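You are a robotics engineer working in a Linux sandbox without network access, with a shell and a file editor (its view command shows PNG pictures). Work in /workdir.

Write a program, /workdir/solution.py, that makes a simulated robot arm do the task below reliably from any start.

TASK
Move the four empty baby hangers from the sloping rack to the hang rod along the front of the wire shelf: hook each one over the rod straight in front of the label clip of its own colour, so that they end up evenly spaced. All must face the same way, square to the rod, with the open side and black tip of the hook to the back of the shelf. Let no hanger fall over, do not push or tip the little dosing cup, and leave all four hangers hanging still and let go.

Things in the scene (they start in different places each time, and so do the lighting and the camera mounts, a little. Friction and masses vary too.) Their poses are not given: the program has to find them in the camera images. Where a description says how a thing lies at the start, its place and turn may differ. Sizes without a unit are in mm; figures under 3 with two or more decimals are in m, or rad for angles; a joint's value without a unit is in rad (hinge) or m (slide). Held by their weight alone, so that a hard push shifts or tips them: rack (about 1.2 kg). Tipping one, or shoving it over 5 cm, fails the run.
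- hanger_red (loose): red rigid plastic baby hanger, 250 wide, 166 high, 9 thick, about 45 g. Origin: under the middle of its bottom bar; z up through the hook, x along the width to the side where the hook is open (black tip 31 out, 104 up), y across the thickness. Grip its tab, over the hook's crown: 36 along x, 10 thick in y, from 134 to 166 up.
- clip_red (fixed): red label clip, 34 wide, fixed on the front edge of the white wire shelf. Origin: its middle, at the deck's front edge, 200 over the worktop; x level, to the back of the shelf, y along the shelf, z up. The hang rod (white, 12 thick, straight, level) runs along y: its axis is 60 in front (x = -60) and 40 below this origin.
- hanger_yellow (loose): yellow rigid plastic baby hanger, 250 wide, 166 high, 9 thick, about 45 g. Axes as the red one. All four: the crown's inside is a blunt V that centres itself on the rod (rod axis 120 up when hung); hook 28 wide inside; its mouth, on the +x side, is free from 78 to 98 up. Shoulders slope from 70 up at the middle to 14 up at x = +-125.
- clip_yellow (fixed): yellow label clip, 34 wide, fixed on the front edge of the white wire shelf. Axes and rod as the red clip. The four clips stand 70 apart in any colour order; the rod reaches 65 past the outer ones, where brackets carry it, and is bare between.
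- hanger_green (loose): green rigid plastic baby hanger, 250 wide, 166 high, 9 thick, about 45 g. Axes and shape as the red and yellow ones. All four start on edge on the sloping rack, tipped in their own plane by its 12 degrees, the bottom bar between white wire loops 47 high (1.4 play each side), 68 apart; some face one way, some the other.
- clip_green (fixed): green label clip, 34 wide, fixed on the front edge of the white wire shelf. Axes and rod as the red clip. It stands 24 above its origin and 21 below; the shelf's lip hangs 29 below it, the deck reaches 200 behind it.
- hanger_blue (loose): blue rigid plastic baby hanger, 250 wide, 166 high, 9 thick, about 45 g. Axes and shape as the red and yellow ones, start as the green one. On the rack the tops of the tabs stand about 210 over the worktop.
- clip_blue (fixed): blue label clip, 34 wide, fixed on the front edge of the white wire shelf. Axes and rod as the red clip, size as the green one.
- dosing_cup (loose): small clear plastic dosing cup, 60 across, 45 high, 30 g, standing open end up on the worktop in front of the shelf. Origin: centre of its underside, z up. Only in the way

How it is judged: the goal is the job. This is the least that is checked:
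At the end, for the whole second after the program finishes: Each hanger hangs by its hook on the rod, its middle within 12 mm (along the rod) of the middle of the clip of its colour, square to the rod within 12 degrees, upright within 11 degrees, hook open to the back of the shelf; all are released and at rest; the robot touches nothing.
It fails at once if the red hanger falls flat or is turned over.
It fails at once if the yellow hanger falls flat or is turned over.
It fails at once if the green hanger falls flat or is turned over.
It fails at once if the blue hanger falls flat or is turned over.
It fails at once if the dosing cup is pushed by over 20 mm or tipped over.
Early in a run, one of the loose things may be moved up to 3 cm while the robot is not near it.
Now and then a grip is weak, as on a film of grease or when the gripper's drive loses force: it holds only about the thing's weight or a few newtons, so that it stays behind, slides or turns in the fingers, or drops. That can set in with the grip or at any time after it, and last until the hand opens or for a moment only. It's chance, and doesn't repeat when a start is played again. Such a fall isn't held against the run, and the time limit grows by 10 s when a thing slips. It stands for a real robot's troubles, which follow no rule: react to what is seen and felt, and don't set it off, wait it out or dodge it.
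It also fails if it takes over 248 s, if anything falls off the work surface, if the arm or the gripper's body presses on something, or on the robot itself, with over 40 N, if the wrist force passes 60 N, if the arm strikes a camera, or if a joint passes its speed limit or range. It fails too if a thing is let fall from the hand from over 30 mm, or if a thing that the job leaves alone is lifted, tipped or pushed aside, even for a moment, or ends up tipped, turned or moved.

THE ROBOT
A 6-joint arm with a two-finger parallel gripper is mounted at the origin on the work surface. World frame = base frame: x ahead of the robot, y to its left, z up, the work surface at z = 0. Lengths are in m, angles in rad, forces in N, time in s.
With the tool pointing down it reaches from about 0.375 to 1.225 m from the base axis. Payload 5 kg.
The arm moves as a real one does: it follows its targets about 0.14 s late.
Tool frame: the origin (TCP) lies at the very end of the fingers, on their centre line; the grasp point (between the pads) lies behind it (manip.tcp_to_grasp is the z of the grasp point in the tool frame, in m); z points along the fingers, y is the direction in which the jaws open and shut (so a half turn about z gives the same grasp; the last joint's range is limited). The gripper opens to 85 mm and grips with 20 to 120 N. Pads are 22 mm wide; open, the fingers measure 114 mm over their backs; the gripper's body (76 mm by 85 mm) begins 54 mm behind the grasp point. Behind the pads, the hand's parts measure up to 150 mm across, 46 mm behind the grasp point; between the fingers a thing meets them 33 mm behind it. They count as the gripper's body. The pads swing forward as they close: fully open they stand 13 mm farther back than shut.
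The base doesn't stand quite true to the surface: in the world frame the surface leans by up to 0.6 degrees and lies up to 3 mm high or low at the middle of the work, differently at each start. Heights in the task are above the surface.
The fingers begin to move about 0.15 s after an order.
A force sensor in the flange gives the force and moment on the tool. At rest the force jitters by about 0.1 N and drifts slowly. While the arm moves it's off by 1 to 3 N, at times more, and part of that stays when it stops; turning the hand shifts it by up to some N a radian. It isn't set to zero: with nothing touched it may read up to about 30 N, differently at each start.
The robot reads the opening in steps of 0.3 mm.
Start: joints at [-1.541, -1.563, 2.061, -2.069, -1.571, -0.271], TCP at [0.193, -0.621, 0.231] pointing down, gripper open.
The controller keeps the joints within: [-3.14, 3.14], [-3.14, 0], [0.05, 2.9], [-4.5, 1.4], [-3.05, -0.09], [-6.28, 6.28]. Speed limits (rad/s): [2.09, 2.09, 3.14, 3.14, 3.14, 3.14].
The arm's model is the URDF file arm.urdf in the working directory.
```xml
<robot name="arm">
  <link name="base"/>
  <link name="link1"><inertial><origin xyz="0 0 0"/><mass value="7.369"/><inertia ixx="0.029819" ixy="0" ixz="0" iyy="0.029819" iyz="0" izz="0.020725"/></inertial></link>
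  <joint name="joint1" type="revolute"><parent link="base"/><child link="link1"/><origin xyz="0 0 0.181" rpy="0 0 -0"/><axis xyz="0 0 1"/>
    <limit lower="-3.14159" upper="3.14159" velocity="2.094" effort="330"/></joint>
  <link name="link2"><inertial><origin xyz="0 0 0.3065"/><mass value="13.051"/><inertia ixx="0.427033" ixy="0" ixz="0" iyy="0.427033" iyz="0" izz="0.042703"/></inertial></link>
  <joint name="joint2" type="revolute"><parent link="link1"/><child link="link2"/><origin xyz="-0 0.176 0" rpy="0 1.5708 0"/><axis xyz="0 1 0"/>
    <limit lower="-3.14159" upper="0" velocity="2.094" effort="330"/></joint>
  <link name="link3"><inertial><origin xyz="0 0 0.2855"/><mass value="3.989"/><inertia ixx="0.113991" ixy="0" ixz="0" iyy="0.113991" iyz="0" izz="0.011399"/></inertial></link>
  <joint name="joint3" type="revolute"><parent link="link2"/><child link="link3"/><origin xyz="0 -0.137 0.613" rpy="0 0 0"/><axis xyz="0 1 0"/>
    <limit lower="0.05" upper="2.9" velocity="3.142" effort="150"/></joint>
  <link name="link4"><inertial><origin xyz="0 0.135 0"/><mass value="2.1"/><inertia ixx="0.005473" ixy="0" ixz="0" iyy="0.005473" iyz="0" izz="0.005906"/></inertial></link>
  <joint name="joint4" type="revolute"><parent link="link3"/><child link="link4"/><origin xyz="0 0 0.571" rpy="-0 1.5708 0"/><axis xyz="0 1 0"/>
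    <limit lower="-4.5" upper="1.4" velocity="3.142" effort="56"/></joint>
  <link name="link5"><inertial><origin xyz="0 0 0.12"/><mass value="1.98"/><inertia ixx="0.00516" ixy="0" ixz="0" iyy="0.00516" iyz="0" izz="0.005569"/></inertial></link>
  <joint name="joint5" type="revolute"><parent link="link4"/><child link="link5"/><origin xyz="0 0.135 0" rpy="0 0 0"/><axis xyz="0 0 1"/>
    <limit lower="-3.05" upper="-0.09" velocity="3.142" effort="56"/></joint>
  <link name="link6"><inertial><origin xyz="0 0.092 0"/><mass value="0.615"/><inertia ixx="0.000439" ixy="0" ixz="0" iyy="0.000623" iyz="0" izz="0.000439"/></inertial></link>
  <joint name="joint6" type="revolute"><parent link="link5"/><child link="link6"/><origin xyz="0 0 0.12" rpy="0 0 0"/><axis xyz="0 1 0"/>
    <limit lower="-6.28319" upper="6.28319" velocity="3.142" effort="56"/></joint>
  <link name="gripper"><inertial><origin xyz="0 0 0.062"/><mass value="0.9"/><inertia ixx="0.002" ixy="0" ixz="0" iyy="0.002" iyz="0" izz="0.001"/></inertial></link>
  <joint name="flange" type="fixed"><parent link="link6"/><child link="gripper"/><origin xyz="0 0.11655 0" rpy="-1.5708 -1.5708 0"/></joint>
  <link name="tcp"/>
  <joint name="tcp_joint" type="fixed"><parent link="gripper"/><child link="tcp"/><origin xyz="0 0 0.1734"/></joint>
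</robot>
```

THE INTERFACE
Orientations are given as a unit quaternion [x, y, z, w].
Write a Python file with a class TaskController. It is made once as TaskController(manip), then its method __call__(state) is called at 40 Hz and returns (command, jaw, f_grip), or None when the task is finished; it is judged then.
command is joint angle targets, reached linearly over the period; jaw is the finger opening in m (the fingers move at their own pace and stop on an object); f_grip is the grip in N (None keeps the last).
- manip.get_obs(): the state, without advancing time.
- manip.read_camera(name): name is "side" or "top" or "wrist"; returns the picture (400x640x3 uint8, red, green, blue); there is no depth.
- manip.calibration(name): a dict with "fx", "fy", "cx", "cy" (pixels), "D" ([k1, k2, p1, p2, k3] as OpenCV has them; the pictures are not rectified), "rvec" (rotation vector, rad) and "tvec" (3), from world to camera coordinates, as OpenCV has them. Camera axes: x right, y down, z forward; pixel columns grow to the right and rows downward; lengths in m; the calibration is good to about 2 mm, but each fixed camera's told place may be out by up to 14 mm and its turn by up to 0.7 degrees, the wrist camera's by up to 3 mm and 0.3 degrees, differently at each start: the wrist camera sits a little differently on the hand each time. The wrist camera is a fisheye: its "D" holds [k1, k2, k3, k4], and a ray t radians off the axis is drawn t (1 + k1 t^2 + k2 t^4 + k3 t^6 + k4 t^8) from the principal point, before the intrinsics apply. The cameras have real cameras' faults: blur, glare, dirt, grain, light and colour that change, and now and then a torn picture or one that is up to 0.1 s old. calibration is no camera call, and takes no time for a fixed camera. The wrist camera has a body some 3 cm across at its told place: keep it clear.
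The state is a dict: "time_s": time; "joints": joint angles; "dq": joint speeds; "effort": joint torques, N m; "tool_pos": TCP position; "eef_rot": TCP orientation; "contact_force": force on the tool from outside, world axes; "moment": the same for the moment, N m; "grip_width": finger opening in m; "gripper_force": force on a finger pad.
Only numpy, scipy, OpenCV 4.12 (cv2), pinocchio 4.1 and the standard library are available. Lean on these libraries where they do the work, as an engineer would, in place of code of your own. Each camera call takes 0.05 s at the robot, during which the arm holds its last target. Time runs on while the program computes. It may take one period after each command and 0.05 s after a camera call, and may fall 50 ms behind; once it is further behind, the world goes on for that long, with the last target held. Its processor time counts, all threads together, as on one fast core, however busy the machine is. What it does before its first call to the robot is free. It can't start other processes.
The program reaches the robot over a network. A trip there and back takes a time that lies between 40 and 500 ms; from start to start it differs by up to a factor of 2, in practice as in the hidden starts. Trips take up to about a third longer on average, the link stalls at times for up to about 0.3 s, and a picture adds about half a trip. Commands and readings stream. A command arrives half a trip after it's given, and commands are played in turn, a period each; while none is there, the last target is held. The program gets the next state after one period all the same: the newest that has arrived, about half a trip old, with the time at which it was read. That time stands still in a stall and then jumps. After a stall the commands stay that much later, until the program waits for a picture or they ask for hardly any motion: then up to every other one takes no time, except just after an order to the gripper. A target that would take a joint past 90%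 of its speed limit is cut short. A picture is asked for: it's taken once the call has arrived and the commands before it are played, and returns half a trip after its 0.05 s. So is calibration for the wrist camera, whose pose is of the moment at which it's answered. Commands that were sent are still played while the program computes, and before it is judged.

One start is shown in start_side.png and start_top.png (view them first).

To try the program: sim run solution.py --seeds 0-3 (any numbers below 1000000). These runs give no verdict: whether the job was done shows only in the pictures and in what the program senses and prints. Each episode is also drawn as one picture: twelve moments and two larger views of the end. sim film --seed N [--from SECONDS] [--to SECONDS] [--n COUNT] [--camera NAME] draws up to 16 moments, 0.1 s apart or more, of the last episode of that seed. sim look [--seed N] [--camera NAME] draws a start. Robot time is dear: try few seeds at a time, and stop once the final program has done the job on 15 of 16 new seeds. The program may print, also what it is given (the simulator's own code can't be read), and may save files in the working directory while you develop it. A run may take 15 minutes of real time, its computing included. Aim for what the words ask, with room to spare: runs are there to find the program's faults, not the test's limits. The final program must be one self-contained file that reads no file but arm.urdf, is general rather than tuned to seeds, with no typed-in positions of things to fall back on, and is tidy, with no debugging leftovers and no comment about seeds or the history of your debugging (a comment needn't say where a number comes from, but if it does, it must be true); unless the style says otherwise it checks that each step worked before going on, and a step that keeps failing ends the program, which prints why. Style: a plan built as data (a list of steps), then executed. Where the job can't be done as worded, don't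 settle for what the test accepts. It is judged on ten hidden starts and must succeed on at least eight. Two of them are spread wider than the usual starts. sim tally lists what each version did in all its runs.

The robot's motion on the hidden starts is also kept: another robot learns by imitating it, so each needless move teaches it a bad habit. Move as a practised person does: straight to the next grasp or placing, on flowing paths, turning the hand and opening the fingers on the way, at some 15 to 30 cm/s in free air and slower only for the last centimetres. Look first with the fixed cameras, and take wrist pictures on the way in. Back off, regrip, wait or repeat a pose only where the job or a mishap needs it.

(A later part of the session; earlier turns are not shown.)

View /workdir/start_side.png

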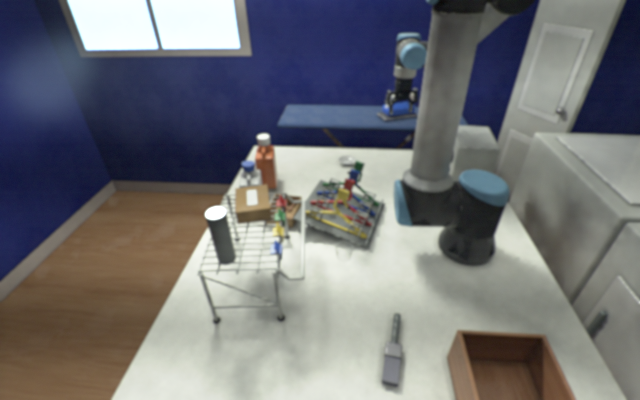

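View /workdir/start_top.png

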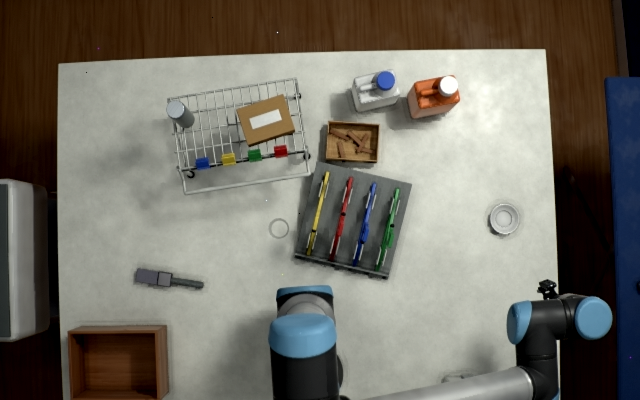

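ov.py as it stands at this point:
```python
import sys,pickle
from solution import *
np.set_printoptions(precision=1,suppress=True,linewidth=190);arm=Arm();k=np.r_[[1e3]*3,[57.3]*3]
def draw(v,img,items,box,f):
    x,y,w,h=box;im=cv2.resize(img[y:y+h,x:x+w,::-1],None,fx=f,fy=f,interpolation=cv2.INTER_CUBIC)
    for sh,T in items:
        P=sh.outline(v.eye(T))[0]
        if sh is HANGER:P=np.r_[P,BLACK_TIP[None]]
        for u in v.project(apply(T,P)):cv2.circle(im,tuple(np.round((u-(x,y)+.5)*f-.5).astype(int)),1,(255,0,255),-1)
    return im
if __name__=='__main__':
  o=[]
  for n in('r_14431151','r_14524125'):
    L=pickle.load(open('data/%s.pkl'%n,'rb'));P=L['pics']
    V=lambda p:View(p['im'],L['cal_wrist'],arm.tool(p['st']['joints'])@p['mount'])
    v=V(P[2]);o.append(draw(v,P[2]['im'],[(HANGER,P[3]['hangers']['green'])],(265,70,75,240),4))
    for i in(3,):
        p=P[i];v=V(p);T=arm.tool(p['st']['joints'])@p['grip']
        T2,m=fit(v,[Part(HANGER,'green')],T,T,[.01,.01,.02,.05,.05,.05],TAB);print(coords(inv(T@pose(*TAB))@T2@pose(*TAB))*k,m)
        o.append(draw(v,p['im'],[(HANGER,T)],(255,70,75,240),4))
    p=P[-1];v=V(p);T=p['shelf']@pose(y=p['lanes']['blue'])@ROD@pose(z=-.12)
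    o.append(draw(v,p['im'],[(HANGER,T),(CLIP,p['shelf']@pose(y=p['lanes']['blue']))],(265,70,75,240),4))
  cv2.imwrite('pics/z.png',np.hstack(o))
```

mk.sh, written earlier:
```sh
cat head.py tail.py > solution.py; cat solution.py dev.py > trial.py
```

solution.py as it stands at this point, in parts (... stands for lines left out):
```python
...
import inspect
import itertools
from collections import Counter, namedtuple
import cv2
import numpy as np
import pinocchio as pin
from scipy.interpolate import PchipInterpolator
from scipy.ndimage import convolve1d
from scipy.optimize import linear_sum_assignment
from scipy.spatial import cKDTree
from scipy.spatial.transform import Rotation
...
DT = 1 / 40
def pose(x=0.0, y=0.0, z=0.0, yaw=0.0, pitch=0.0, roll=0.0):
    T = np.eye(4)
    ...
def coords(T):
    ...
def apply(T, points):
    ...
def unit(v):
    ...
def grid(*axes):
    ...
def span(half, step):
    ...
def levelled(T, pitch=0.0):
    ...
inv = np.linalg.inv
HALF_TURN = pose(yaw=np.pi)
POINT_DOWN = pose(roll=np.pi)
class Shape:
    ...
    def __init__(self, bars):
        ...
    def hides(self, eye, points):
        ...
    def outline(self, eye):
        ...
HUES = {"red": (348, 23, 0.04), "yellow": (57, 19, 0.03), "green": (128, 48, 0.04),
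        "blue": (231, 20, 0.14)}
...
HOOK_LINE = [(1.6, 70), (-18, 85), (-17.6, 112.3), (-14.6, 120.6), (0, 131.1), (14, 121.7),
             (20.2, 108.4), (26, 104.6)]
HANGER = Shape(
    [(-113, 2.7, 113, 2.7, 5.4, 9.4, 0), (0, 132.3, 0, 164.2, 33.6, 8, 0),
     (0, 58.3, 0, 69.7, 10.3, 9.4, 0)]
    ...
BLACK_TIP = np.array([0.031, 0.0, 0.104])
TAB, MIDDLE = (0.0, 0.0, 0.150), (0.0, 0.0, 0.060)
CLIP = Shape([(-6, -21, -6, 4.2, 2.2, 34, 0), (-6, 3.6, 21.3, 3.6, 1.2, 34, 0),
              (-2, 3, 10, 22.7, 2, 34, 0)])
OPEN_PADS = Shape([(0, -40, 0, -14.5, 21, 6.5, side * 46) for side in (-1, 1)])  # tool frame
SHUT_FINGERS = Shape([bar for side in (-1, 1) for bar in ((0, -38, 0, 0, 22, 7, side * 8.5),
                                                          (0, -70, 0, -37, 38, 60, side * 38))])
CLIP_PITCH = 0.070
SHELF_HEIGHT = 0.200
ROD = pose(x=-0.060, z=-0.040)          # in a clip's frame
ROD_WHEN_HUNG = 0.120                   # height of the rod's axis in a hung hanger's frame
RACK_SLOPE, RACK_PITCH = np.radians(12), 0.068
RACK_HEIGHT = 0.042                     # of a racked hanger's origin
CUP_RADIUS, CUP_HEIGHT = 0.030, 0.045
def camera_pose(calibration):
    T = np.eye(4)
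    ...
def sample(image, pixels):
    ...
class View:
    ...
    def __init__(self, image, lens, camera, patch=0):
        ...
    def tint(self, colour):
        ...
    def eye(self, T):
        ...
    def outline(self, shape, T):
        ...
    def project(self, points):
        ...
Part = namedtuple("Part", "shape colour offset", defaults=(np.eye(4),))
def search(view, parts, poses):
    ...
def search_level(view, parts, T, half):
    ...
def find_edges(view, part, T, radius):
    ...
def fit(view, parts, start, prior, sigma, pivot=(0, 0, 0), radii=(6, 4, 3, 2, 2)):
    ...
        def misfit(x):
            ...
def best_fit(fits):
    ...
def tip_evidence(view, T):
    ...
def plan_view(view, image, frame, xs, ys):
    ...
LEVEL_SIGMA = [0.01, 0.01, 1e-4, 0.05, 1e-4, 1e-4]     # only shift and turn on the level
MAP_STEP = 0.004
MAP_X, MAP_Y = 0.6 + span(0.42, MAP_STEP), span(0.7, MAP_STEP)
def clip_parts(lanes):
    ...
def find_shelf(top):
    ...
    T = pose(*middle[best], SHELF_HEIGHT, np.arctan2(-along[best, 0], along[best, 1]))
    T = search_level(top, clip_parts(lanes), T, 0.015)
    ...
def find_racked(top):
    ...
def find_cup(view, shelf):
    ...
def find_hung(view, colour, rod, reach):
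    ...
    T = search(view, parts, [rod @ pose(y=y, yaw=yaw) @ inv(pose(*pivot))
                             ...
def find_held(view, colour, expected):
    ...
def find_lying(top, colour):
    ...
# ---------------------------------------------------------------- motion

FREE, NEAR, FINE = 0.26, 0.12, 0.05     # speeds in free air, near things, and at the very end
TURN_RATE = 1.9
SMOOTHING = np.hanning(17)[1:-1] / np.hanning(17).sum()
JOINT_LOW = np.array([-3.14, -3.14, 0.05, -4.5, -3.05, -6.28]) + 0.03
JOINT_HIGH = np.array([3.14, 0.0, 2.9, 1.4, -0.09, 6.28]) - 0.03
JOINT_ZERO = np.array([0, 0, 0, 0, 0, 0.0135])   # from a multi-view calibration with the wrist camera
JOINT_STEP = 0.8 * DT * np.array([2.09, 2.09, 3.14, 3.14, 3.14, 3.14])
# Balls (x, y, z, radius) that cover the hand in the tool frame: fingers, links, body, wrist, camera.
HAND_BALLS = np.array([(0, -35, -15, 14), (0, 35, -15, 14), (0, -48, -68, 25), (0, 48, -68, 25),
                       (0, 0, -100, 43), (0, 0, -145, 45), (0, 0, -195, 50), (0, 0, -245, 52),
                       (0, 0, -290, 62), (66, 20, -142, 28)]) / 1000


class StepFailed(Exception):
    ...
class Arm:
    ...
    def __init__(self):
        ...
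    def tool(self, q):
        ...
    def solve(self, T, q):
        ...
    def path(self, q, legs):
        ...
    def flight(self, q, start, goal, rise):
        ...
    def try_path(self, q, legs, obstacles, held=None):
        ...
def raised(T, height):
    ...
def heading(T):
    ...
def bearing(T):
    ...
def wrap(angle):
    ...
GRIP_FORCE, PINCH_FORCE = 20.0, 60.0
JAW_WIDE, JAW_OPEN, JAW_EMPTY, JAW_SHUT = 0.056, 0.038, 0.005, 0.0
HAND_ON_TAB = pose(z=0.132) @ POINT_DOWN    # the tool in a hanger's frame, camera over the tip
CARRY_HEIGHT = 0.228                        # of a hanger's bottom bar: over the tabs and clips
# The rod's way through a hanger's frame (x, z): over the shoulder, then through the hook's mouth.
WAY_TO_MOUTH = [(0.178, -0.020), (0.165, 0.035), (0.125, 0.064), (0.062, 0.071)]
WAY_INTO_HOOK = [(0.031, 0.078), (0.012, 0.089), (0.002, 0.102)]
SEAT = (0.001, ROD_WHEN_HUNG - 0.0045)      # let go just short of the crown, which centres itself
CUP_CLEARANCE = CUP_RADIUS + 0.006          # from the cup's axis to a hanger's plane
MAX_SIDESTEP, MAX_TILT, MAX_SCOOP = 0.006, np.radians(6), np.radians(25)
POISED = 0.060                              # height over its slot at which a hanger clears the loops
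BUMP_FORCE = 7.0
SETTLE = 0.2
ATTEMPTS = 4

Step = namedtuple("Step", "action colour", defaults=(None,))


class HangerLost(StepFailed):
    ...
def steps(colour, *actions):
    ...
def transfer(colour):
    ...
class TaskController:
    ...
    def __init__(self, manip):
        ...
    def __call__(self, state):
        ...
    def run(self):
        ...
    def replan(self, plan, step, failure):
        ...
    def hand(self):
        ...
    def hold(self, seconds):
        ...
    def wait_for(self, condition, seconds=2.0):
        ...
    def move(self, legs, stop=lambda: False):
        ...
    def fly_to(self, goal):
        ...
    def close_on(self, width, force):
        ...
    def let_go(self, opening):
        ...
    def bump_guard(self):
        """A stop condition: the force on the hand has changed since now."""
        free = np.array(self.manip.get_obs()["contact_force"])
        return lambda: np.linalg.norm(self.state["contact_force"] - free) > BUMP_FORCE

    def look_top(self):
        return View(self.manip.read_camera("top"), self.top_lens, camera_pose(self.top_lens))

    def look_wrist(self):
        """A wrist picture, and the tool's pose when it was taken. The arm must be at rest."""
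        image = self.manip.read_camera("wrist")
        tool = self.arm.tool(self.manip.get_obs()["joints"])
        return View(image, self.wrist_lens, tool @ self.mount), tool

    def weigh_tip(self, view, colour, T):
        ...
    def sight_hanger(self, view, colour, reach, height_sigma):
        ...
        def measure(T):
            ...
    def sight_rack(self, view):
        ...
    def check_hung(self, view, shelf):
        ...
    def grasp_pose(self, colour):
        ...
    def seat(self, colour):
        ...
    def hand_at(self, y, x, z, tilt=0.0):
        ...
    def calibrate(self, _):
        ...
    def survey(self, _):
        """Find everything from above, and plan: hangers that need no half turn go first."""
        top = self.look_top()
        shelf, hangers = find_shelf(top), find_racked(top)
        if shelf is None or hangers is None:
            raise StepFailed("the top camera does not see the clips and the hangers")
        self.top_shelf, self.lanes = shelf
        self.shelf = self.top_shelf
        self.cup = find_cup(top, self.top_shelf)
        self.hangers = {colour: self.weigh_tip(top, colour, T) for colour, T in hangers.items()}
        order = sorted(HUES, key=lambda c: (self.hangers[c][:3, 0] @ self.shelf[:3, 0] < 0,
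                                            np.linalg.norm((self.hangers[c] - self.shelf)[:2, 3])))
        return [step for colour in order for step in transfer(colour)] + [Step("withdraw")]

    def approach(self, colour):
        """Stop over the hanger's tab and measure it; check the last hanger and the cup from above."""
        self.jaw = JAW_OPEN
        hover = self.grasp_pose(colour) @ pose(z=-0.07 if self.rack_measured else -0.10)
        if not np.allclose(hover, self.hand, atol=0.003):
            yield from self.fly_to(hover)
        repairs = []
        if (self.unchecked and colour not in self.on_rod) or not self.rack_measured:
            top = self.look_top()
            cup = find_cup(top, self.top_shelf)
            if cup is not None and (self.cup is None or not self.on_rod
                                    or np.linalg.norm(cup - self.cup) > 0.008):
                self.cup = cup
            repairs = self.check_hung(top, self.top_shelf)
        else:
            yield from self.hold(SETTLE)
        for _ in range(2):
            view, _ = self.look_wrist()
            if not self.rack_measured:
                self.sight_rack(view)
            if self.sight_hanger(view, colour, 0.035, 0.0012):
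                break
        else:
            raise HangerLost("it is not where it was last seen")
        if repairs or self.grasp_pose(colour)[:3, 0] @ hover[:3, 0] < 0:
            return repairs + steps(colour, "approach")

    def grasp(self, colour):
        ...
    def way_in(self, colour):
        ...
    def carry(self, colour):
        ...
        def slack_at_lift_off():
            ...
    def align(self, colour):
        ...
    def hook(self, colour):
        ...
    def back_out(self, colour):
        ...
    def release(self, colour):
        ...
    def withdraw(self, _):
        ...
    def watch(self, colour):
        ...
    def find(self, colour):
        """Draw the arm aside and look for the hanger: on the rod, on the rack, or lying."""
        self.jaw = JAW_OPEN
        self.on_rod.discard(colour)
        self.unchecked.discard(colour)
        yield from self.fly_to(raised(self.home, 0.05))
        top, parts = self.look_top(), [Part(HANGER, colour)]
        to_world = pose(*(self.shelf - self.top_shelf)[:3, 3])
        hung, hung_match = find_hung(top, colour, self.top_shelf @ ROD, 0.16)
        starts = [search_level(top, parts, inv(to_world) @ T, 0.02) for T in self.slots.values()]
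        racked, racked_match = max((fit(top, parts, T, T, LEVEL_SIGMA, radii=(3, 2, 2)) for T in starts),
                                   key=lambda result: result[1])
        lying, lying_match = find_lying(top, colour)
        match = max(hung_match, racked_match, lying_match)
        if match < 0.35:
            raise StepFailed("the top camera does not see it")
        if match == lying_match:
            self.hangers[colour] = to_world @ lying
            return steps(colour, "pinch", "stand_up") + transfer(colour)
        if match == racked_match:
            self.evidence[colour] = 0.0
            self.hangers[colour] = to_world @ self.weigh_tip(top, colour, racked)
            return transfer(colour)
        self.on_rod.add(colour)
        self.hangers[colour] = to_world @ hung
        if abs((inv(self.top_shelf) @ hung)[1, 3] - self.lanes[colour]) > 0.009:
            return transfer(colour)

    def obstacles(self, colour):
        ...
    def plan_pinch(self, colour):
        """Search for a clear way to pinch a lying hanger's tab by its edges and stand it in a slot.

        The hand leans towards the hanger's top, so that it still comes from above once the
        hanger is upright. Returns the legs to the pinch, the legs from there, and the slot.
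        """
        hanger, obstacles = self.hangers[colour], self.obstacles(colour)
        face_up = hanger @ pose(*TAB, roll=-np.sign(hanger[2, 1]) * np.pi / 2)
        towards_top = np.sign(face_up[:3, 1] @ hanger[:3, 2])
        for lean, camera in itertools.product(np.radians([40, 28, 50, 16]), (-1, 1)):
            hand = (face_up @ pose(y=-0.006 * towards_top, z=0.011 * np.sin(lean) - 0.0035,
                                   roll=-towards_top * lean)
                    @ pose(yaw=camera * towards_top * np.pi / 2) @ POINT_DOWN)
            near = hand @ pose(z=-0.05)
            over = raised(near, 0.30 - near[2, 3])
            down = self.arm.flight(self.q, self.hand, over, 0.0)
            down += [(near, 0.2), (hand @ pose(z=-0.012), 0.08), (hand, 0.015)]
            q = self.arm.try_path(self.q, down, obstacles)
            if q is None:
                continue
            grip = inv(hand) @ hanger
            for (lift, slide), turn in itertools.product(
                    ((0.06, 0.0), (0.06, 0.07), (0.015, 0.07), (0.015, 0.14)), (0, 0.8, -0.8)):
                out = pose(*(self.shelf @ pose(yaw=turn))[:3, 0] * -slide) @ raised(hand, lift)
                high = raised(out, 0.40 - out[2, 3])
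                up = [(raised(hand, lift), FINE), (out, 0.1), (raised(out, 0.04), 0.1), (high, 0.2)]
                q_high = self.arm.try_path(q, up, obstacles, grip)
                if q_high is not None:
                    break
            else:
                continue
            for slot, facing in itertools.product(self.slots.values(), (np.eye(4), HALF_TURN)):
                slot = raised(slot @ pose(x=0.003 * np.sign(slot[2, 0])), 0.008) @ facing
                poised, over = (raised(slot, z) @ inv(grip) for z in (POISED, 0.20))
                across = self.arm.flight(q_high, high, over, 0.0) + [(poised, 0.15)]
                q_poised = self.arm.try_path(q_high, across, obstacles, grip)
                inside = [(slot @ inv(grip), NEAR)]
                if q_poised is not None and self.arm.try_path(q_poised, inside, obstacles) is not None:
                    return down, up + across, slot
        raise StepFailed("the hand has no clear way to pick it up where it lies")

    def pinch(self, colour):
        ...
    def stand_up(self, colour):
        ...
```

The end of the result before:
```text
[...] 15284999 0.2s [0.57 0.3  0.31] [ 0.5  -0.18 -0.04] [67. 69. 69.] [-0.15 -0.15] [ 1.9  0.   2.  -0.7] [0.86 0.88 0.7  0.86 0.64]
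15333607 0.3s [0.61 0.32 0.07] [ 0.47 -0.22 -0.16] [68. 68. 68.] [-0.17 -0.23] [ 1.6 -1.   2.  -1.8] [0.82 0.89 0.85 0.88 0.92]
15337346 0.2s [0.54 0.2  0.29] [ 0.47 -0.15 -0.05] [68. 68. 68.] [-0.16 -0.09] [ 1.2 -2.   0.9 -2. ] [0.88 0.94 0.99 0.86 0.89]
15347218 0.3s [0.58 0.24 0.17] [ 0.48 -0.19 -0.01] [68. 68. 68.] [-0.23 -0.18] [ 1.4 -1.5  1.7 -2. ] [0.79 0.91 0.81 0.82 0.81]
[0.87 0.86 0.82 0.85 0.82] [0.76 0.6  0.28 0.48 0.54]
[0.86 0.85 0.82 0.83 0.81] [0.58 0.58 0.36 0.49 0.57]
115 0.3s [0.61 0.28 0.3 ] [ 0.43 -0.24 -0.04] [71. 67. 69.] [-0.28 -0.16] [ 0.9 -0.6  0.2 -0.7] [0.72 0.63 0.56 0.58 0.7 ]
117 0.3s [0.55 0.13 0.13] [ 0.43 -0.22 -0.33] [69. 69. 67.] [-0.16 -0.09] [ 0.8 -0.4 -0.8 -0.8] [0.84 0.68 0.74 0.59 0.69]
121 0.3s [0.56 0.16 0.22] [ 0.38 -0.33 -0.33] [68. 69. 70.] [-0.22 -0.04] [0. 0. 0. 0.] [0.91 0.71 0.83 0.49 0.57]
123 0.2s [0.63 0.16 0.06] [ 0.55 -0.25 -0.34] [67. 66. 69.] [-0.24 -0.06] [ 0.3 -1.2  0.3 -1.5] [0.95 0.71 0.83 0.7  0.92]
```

```bash
cd /workdir && export OMP_NUM_THREADS=1 OPENBLAS_NUM_THREADS=1; ls data/r_* | wc -l; cat > wv.py <<'E'
from ov import *
import glob,time
R=[];seen=set()
for fn in sorted(glob.glob('data/r_*'))[::-1]:
    d=pickle.load(open(fn,'rb'));key=tuple(d['cal_top']['tvec'])
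    if key in seen:continue
    seen.add(key);P=d['pics']
    for i,p in enumerate(P[:-1]):
        if p['name']!='wrist' or not p['hangers'] or p['mount'] is None:continue
        tool=arm.tool(p['st']['joints']);H=P[i+1]['hangers']
        V=[View(p['im'],d['cal_wrist'],tool@p['mount'],pt) for pt in (0,160)]
        if p['grip'] is None:
            c=min(H,key=lambda c:np.linalg.norm(apply(H[c],TAB)-tool[:3,3]));T=H[c];parts=[Part(HANGER,c)];kind='rack '+c
        else:
            if tool[:3,0]@p['shelf'][:3,0]<0:continue
            T=P[i+1]['shelf'];parts=clip_parts(p['lanes']);kind='clips'
        F=[]
        for v in V:
            S=search_level(v,parts,T,.035);F.append(fit(v,parts,S,S,[.01,.01,.004,.03,.008,.02]))
        R.append((kind[:4],F[0][1],F[1][1]))
        if min(F[0][1],F[1][1])<.62:print(fn[7:15],i,kind,'%.2f %.2f'%(F[0][1],F[1][1]),coords(inv(F[0][0])@F[1][0])*k)
for kd in('rack','clip'):
    A=np.array([r[1:] for r in R if r[0]==kd]);print(kd,len(A),100*A.mean(0),100*np.percentile(A,10,axis=0))
E
python3 wv.py
```

```text
24
16057800 15 clips 0.31 0.28 [ 1.5  0.8 -0.8 -0.4  0.  -0.2]
15866860 12 clips 0.00 0.00 [0. 0. 0. 0. 0. 0.]
15665916 9 rack green 0.34 0.54 [-1.1  1.7 -2.7  0.2  0.2 -0.4]
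15665916 14 rack yellow 0.24 0.30 [ 0.3  0.7 -0.9  0.5 -0.3 -0.1]
14517614 1 rack blue 0.00 0.08 [-3.9  0.5  0.2 -1.   0.1 -0. ]
14517614 4 clips 0.00 0.00 [0. 0. 0. 0. 0. 0.]
14517614 6 clips 0.00 0.00 [0. 0. 0. 0. 0. 0.]
rack 79 [87.6 88.3] [77.8 77.9]
clip 61 [73.4 75.2] [68.  69.9]
```

```bash
cd /workdir && export OMP_NUM_THREADS=1 OPENBLAS_NUM_THREADS=1; cat > wv2.py <<'E'
from ov import *
import glob,time
R=[];seen=set()
for fn in sorted(glob.glob('data/r_*'))[::-1]:
    d=pickle.load(open(fn,'rb'));key=tuple(d['cal_top']['tvec'])
    if key in seen:continue
    seen.add(key);P=d['pics']
    for i,p in enumerate(P[:-1]):
        if p['name']!='wrist' or p['grip'] is None or p['mount'] is None:continue
        tool=arm.tool(p['st']['joints']);T=tool@p['grip']
        c=min(p['lanes'],key=lambda c:abs((inv(p['shelf'])@T)[1,3]-p['lanes'][c]))
        F=[]
        for pt in(0,160):
            t=time.time();v=View(p['im'],d['cal_wrist'],tool@p['mount'],pt);t=time.time()-t;v.blockers=[(SHUT_FINGERS,tool)];F.append(find_held(v,c,T))
        D=coords(inv(F[0][0]@pose(z=.1))@F[1][0]@pose(z=.1))*k
        R.append((F[0][1],F[1][1]))
        if min(F[0][1],F[1][1])<.7 or abs(D).max()>1:print(fn[7:15],i,c,'%.2f %.2f'%(F[0][1],F[1][1]),D)
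A=np.array(R);print(len(A),100*A.mean(0),100*np.percentile(A,10,axis=0),t)
E
python3 wv2.py
```

```text
16057800 4 red 0.88 0.91 [-0.3  0.  -4.   0.  -0.5  0. ]
15866860 12 yellow 0.59 0.65 [ 0.2 -0.  -0.   0.   0.1  0. ]
15765971 6 yellow 0.55 0.55 [-0.   0.   0.1  0.  -0.1 -0. ]
15665916 12 yellow 0.84 0.84 [-0.4  0.   2.2  0.  -0.6  0. ]
15347218 11 green 0.87 0.85 [ 0.2 -0.   1.2  0.   0.2  0. ]
15347218 17 yellow 0.87 0.90 [ 0.2 -0.   1.7  0.   0.3 -0. ]
15117661 13 blue 0.80 0.77 [-1.5 -0.  -0.1  0.  -1.  -0. ]
14517614 4 green 0.63 0.61 [-11.   -0.    2.9   0.   17.4   0. ]
14517614 6 green 0.50 0.51 [ 3.1  0.  -5.1  0.   0.7  0. ]
14517614 8 green 0.61 0.61 [ 0.1  0.   0.   0.  -0.6 -0. ]
14517614 10 blue 0.50 0.50 [ 0.4  0.   2.5  0.   0.3 -0. ]
14517614 11 blue 0.49 0.49 [ 0.5 -0.   2.1  0.   0.3  0. ]
14517614 12 blue 0.49 0.49 [ 0.5 -0.   2.5  0.   0.3  0. ]
14517614 13 blue 0.49 0.49 [ 0.5 -0.   2.3  0.   0.3  0. ]
14517614 14 blue 0.48 0.49 [ 0.4  0.   2.4  0.   0.3 -0. ]
14517614 15 blue 0.48 0.49 [ 0.5  0.   2.6  0.   0.3 -0. ]
14517614 16 blue 0.48 0.49 [ 0.3 -0.   2.4  0.   0.2  0. ]
14517614 17 blue 0.48 0.49 [0.1 0.  0.4 0.  0.  0. ]
14517614 18 blue 0.49 0.49 [0.5 0.  2.4 0.  0.3 0. ]
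14517614 19 blue 0.48 0.49 [ 0.  -0.   0.3  0.  -0.   0. ]
14517614 20 blue 0.48 0.49 [ 0.2 -0.   2.2  0.   0.2  0. ]
81 [79.8 79.8] [49.  49.5] 0.013488292694091797
```

```bash
cd /workdir && python3 - <<'E'
s=open('tail.py').read()
def r(a,b):
    global s
    assert s.count(a)==1,a
    s=s.replace(a,b)
r('''JOINT_ZERO = np.array([0, 0, 0, 0, 0, 0.0135])   # from a multi-view calibration with the wrist camera''',
'''JOINT_ZERO = np.array([0, 0, 0, 0, 0, 0.0135])  # from a multi-view wrist camera calibration''')
r('# Balls (x, y, z, radius) that cover the hand in the tool frame: fingers, links, body, wrist, camera.','# Balls (x, y, z, radius) in the tool frame that cover fingers, links, body, wrist and camera.')
r('''        return View(self.manip.read_camera("top"), self.top_lens, camera_pose(self.top_lens))''',
'''        image = self.manip.read_camera("top")
        return View(image, self.top_lens, camera_pose(self.top_lens), TOP_PATCH)''')
r('def look_wrist(self):','def look_wrist(self, patch=0):')
r('return View(image, self.wrist_lens, tool @ self.mount), tool','return View(image, self.wrist_lens, tool @ self.mount, patch), tool')
r('''        for _ in range(2):
            view, _ = self.look_wrist()''','''        for patch in (WRIST_PATCH, 0):
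            view, _ = self.look_wrist(patch)''')
r('''BUMP_FORCE = 7.0
''','''TOP_PATCH, WRIST_PATCH = 60, 160            # pixels over which a picture's veil is measured
BUMP_FORCE = 7.0
''')
r('''        order = sorted(HUES, key=lambda c: (self.hangers[c][:3, 0] @ self.shelf[:3, 0] < 0,
                                            np.linalg.norm((self.hangers[c] - self.shelf)[:2, 3])))
        return [step for colour in order for step in transfer(colour)] + [Step("withdraw")]''',
'''
        def rank(colour):
            T = self.hangers[colour]
            return (T[:3, 0] @ self.shelf[:3, 0] < 0, self.evidence[colour] < 0.3,
                    np.linalg.norm((T - self.shelf)[:2, 3]))

        order = sorted(HUES, key=rank)
        return [step for colour in order for step in transfer(colour)] + [Step("withdraw")]''')
r('''        racked, racked_match = max((fit(top, parts, T, T, LEVEL_SIGMA, radii=(3, 2, 2)) for T in starts),
                                   key=lambda result: result[1])''','''        racked, racked_match = best_fit(fit(top, parts, T, T, LEVEL_SIGMA, radii=(3, 2, 2))
                                        for T in starts)''')
open('tail.py','w').write(s)
E
awk 'length>100{print FILENAME":"FNR": "$0}' head.py tail.py
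```

```text
tail.py:130: POISED = 0.060                              # height over its slot at which a hanger clears the loops
tail.py:347:         """The grasp nearest the hand's heading; until the clips are measured, one that sees them."""
tail.py:410:         """Stop over the hanger's tab and measure it; check the last hanger and the cup from above."""
tail.py:438:         yield from self.move([(hand @ pose(z=-0.045), NEAR), (hand @ pose(z=-0.015), NEAR), (hand, FINE)])
tail.py:443:         """Tool poses down a lane to the hook's mouth; scooped if the robot's base leaves no room."""
tail.py:455:             legs = [(self.hand_at(y, *point), NEAR) for point in (WAY_TO_MOUTH + WAY_INTO_HOOK)[::-1]]
tail.py:462:         start = pose(*(legs[-1][0] @ self.grip)[:2, 3], CARRY_HEIGHT, heading(hanger)) @ inv(self.grip)
tail.py:503:             print(f"The cup stands under the {colour} hanger's place: its bar will rest on the rim.")
tail.py:505:         way += [self.hand_at(y, *WAY_INTO_HOOK[-1], tilt), self.hand_at(y, SEAT[0], SEAT[1] - lift, tilt)]
tail.py:583:         shelf = [grid([ROD[0, 3]], along, [ROD[2, 3]]), grid([-0.04, -0.02], [-0.17, 0.17], [-0.02]),
tail.py:589:         loops = grid(np.r_[span(0.02, 0.01) - 0.078, span(0.02, 0.01) + 0.078], [0.0], [0.02, 0.045])
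tail.py:632:                 if q_poised is not None and self.arm.try_path(q_poised, inside, obstacles) is not None:
tail.py:645:         T, match = fit(view, parts, T, T, [0.01, 0.02, 0.01, 0.2, 0.1, 0.2], MIDDLE, (10, 8, 6, 4, 3, 2, 2))
```

```bash
cd /workdir && python3 - <<'E'
s=open('tail.py').read()
def r(a,b):
    global s
    assert s.count(a)==1,a
    s=s.replace(a,b)
r('# height over its slot at which a hanger clears the loops','# over its slot, for a hanger to clear the loops')
r("The grasp nearest the hand's heading; until the clips are measured, one that sees them.","The grasp nearest the hand's heading; at first, the one that will show the clips.")
r("Stop over the hanger's tab and measure it; check the last hanger and the cup from above.","Stop over the tab and measure the hanger; check the last one and the cup from above.")
r('''        yield from self.move([(hand @ pose(z=-0.045), NEAR), (hand @ pose(z=-0.015), NEAR), (hand, FINE)])''',
'''        yield from self.move([(hand @ pose(z=-0.045), NEAR), (hand @ pose(z=-0.015), NEAR),
                              (hand, FINE)])''')
r("Tool poses down a lane to the hook's mouth; scooped if the robot's base leaves no room.","Tool poses down a lane to the hook's mouth; scooped if the base leaves no room.")
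r('''            legs = [(self.hand_at(y, *point), NEAR) for point in (WAY_TO_MOUTH + WAY_INTO_HOOK)[::-1]]''',
'''            way_out = (WAY_TO_MOUTH + WAY_INTO_HOOK)[::-1]
            legs = [(self.hand_at(y, *point), NEAR) for point in way_out]''')
r('''        start = pose(*(legs[-1][0] @ self.grip)[:2, 3], CARRY_HEIGHT, heading(hanger)) @ inv(self.grip)''',
'''        clear = (legs[-1][0] @ self.grip)[:2, 3]
        start = pose(*clear, CARRY_HEIGHT, heading(hanger)) @ inv(self.grip)''')
r('''print(f"The cup stands under the {colour} hanger's place: its bar will rest on the rim.")''','''print(f"The cup is under the {colour} hanger's place: its bar will rest on the rim.")''')
r('''tilt), self.hand_at(y, SEAT[0], SEAT[1] - lift, tilt)]''','''tilt),
                self.hand_at(y, SEAT[0], SEAT[1] - lift, tilt)]''')
r('''        shelf = [grid([ROD[0, 3]], along, [ROD[2, 3]]), grid([-0.04, -0.02], [-0.17, 0.17], [-0.02]),
''','''        shelf = [grid([ROD[0, 3]], along, [ROD[2, 3]]),
                 grid([-0.04, -0.02], [-0.17, 0.17], [-0.02]),
''')
r('''        loops = grid(np.r_[span(0.02, 0.01) - 0.078, span(0.02, 0.01) + 0.078], [0.0], [0.02, 0.045])''',
'''        loop = span(0.02, 0.01) + 0.078
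        loops = grid(np.r_[-loop, loop], [0.0], [0.02, 0.045])''')
r('''                inside = [(slot @ inv(grip), NEAR)]
                if q_poised is not None and self.arm.try_path(q_poised, inside, obstacles) is not None:
''','''                if q_poised is None:
                    continue
                if self.arm.try_path(q_poised, [(slot @ inv(grip), NEAR)], obstacles) is not None:
''')
r('''        T, match = fit(view, parts, T, T, [0.01, 0.02, 0.01, 0.2, 0.1, 0.2], MIDDLE, (10, 8, 6, 4, 3, 2, 2))''',
'''        T, match = fit(view, parts, T, T, [0.01, 0.02, 0.01, 0.2, 0.1, 0.2], MIDDLE,
                       radii=(10, 8, 6, 4, 3, 2, 2))''')
open('tail.py','w').write(s)
E
awk 'length>100{print FILENAME":"FNR": "$0}' head.py tail.py; sh mk.sh; sim run --help | head -20; time sim run solution.py --seeds 16-19
```

```text
usage: sim run [-h] [--seeds SEEDS] [--film] program

positional arguments:
  program

options:
  -h, --help     show this help message and exit
  --seeds SEEDS
  --film
seed 16: ran (58.04 s, 0.8 s of it while the program computed)
  peaks (forces smoothed over 0.04 s; joint_speed as a share of its limit): {'wrist_N': 1.98, 'joint_speed': 0.67}
  printed:
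    The red hanger hangs +1 mm from its clip, turned +1 and tilted +1 degrees.
    Step carry green failed: the grip went slack as it lifted.
    The green hanger hangs +0 mm from its clip, turned -0 and tilted +1 degrees.
    The cup is under the yellow hanger's place: its bar will rest on the rim.
    The yellow hanger hangs +1 mm from its clip, turned +0 and tilted +5 degrees.
    The blue hanger hangs +1 mm from its clip, turned -0 and tilted -0 degrees.
    All four hangers hang on the rod.
seed 17: ran (55.91 s, 0.83 s of it while the program computed)
  peaks (forces smoothed over 0.04 s; joint_speed as a share of its limit): {'wrist_N': 2.4, 'joint_speed': 0.74}
  printed:
    The red hanger hangs +3 mm from its clip, turned +0 and tilted +1 degrees.
    The green hanger hangs +3 mm from its clip, turned +0 and tilted -0 degrees.
    Step carry yellow failed: the grip went slack as it lifted.
    The yellow hanger hangs +4 mm from its clip, turned +0 and tilted +1 degrees.
    The blue hanger hangs +0 mm from its clip, turned -0 and tilted -1 degrees.
    All four hangers hang on the rod.
seed 18: ran (54.09 s, 0.89 s of it while the program computed)
  peaks (forces smoothed over 0.04 s; joint_speed as a share of its limit): {'wrist_N': 2.34, 'joint_speed': 0.74}
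  printed:
    The red hanger hangs +2 mm from its clip, turned +0 and tilted +0 degrees.
    The green hanger hangs +1 mm from its clip, turned +0 and tilted +1 degrees.
    The yellow hanger hangs +3 mm from its clip, turned -1 and tilted +1 degrees.
    The cup is under the blue hanger's place: its bar will rest on the rim.
    The blue hanger hangs +1 mm from its clip, turned +0 and tilted +2 degrees.
    All four hangers hang on the rod.
seed 19: ran (58.92 s, 0.86 s of it while the program computed)
  peaks (forces smoothed over 0.04 s; joint_speed as a share of its limit): {'wrist_N': 3.21, 'joint_speed': 0.73}
  printed:
    The red hanger hangs +2 mm from its clip, turned +0 and tilted +0 degrees.
    The green hanger hangs +2 mm from its clip, turned +1 and tilted +0 degrees.
    The blue hanger hangs +1 mm from its clip, turned +0 and tilted +0 degrees.
    The yellow hanger hangs +1 mm from its clip, turned -0 and tilted -1 degrees.
    All four hangers hang on the rod.
seed 16 drawn, picture: /workdir/pics/film_39_16.png
seed 17 drawn, picture: /workdir/pics/film_39_17.png
seed 18 drawn, picture: /workdir/pics/film_39_18.png
seed 19 drawn, picture: /workdir/pics/film_39_19.png
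4 run

real	1m15.482s
user	0m0.034s
sys	0m0.006s
```

View /workdir/pics/film_39_16.png

View /workdir/pics/film_39_18.png

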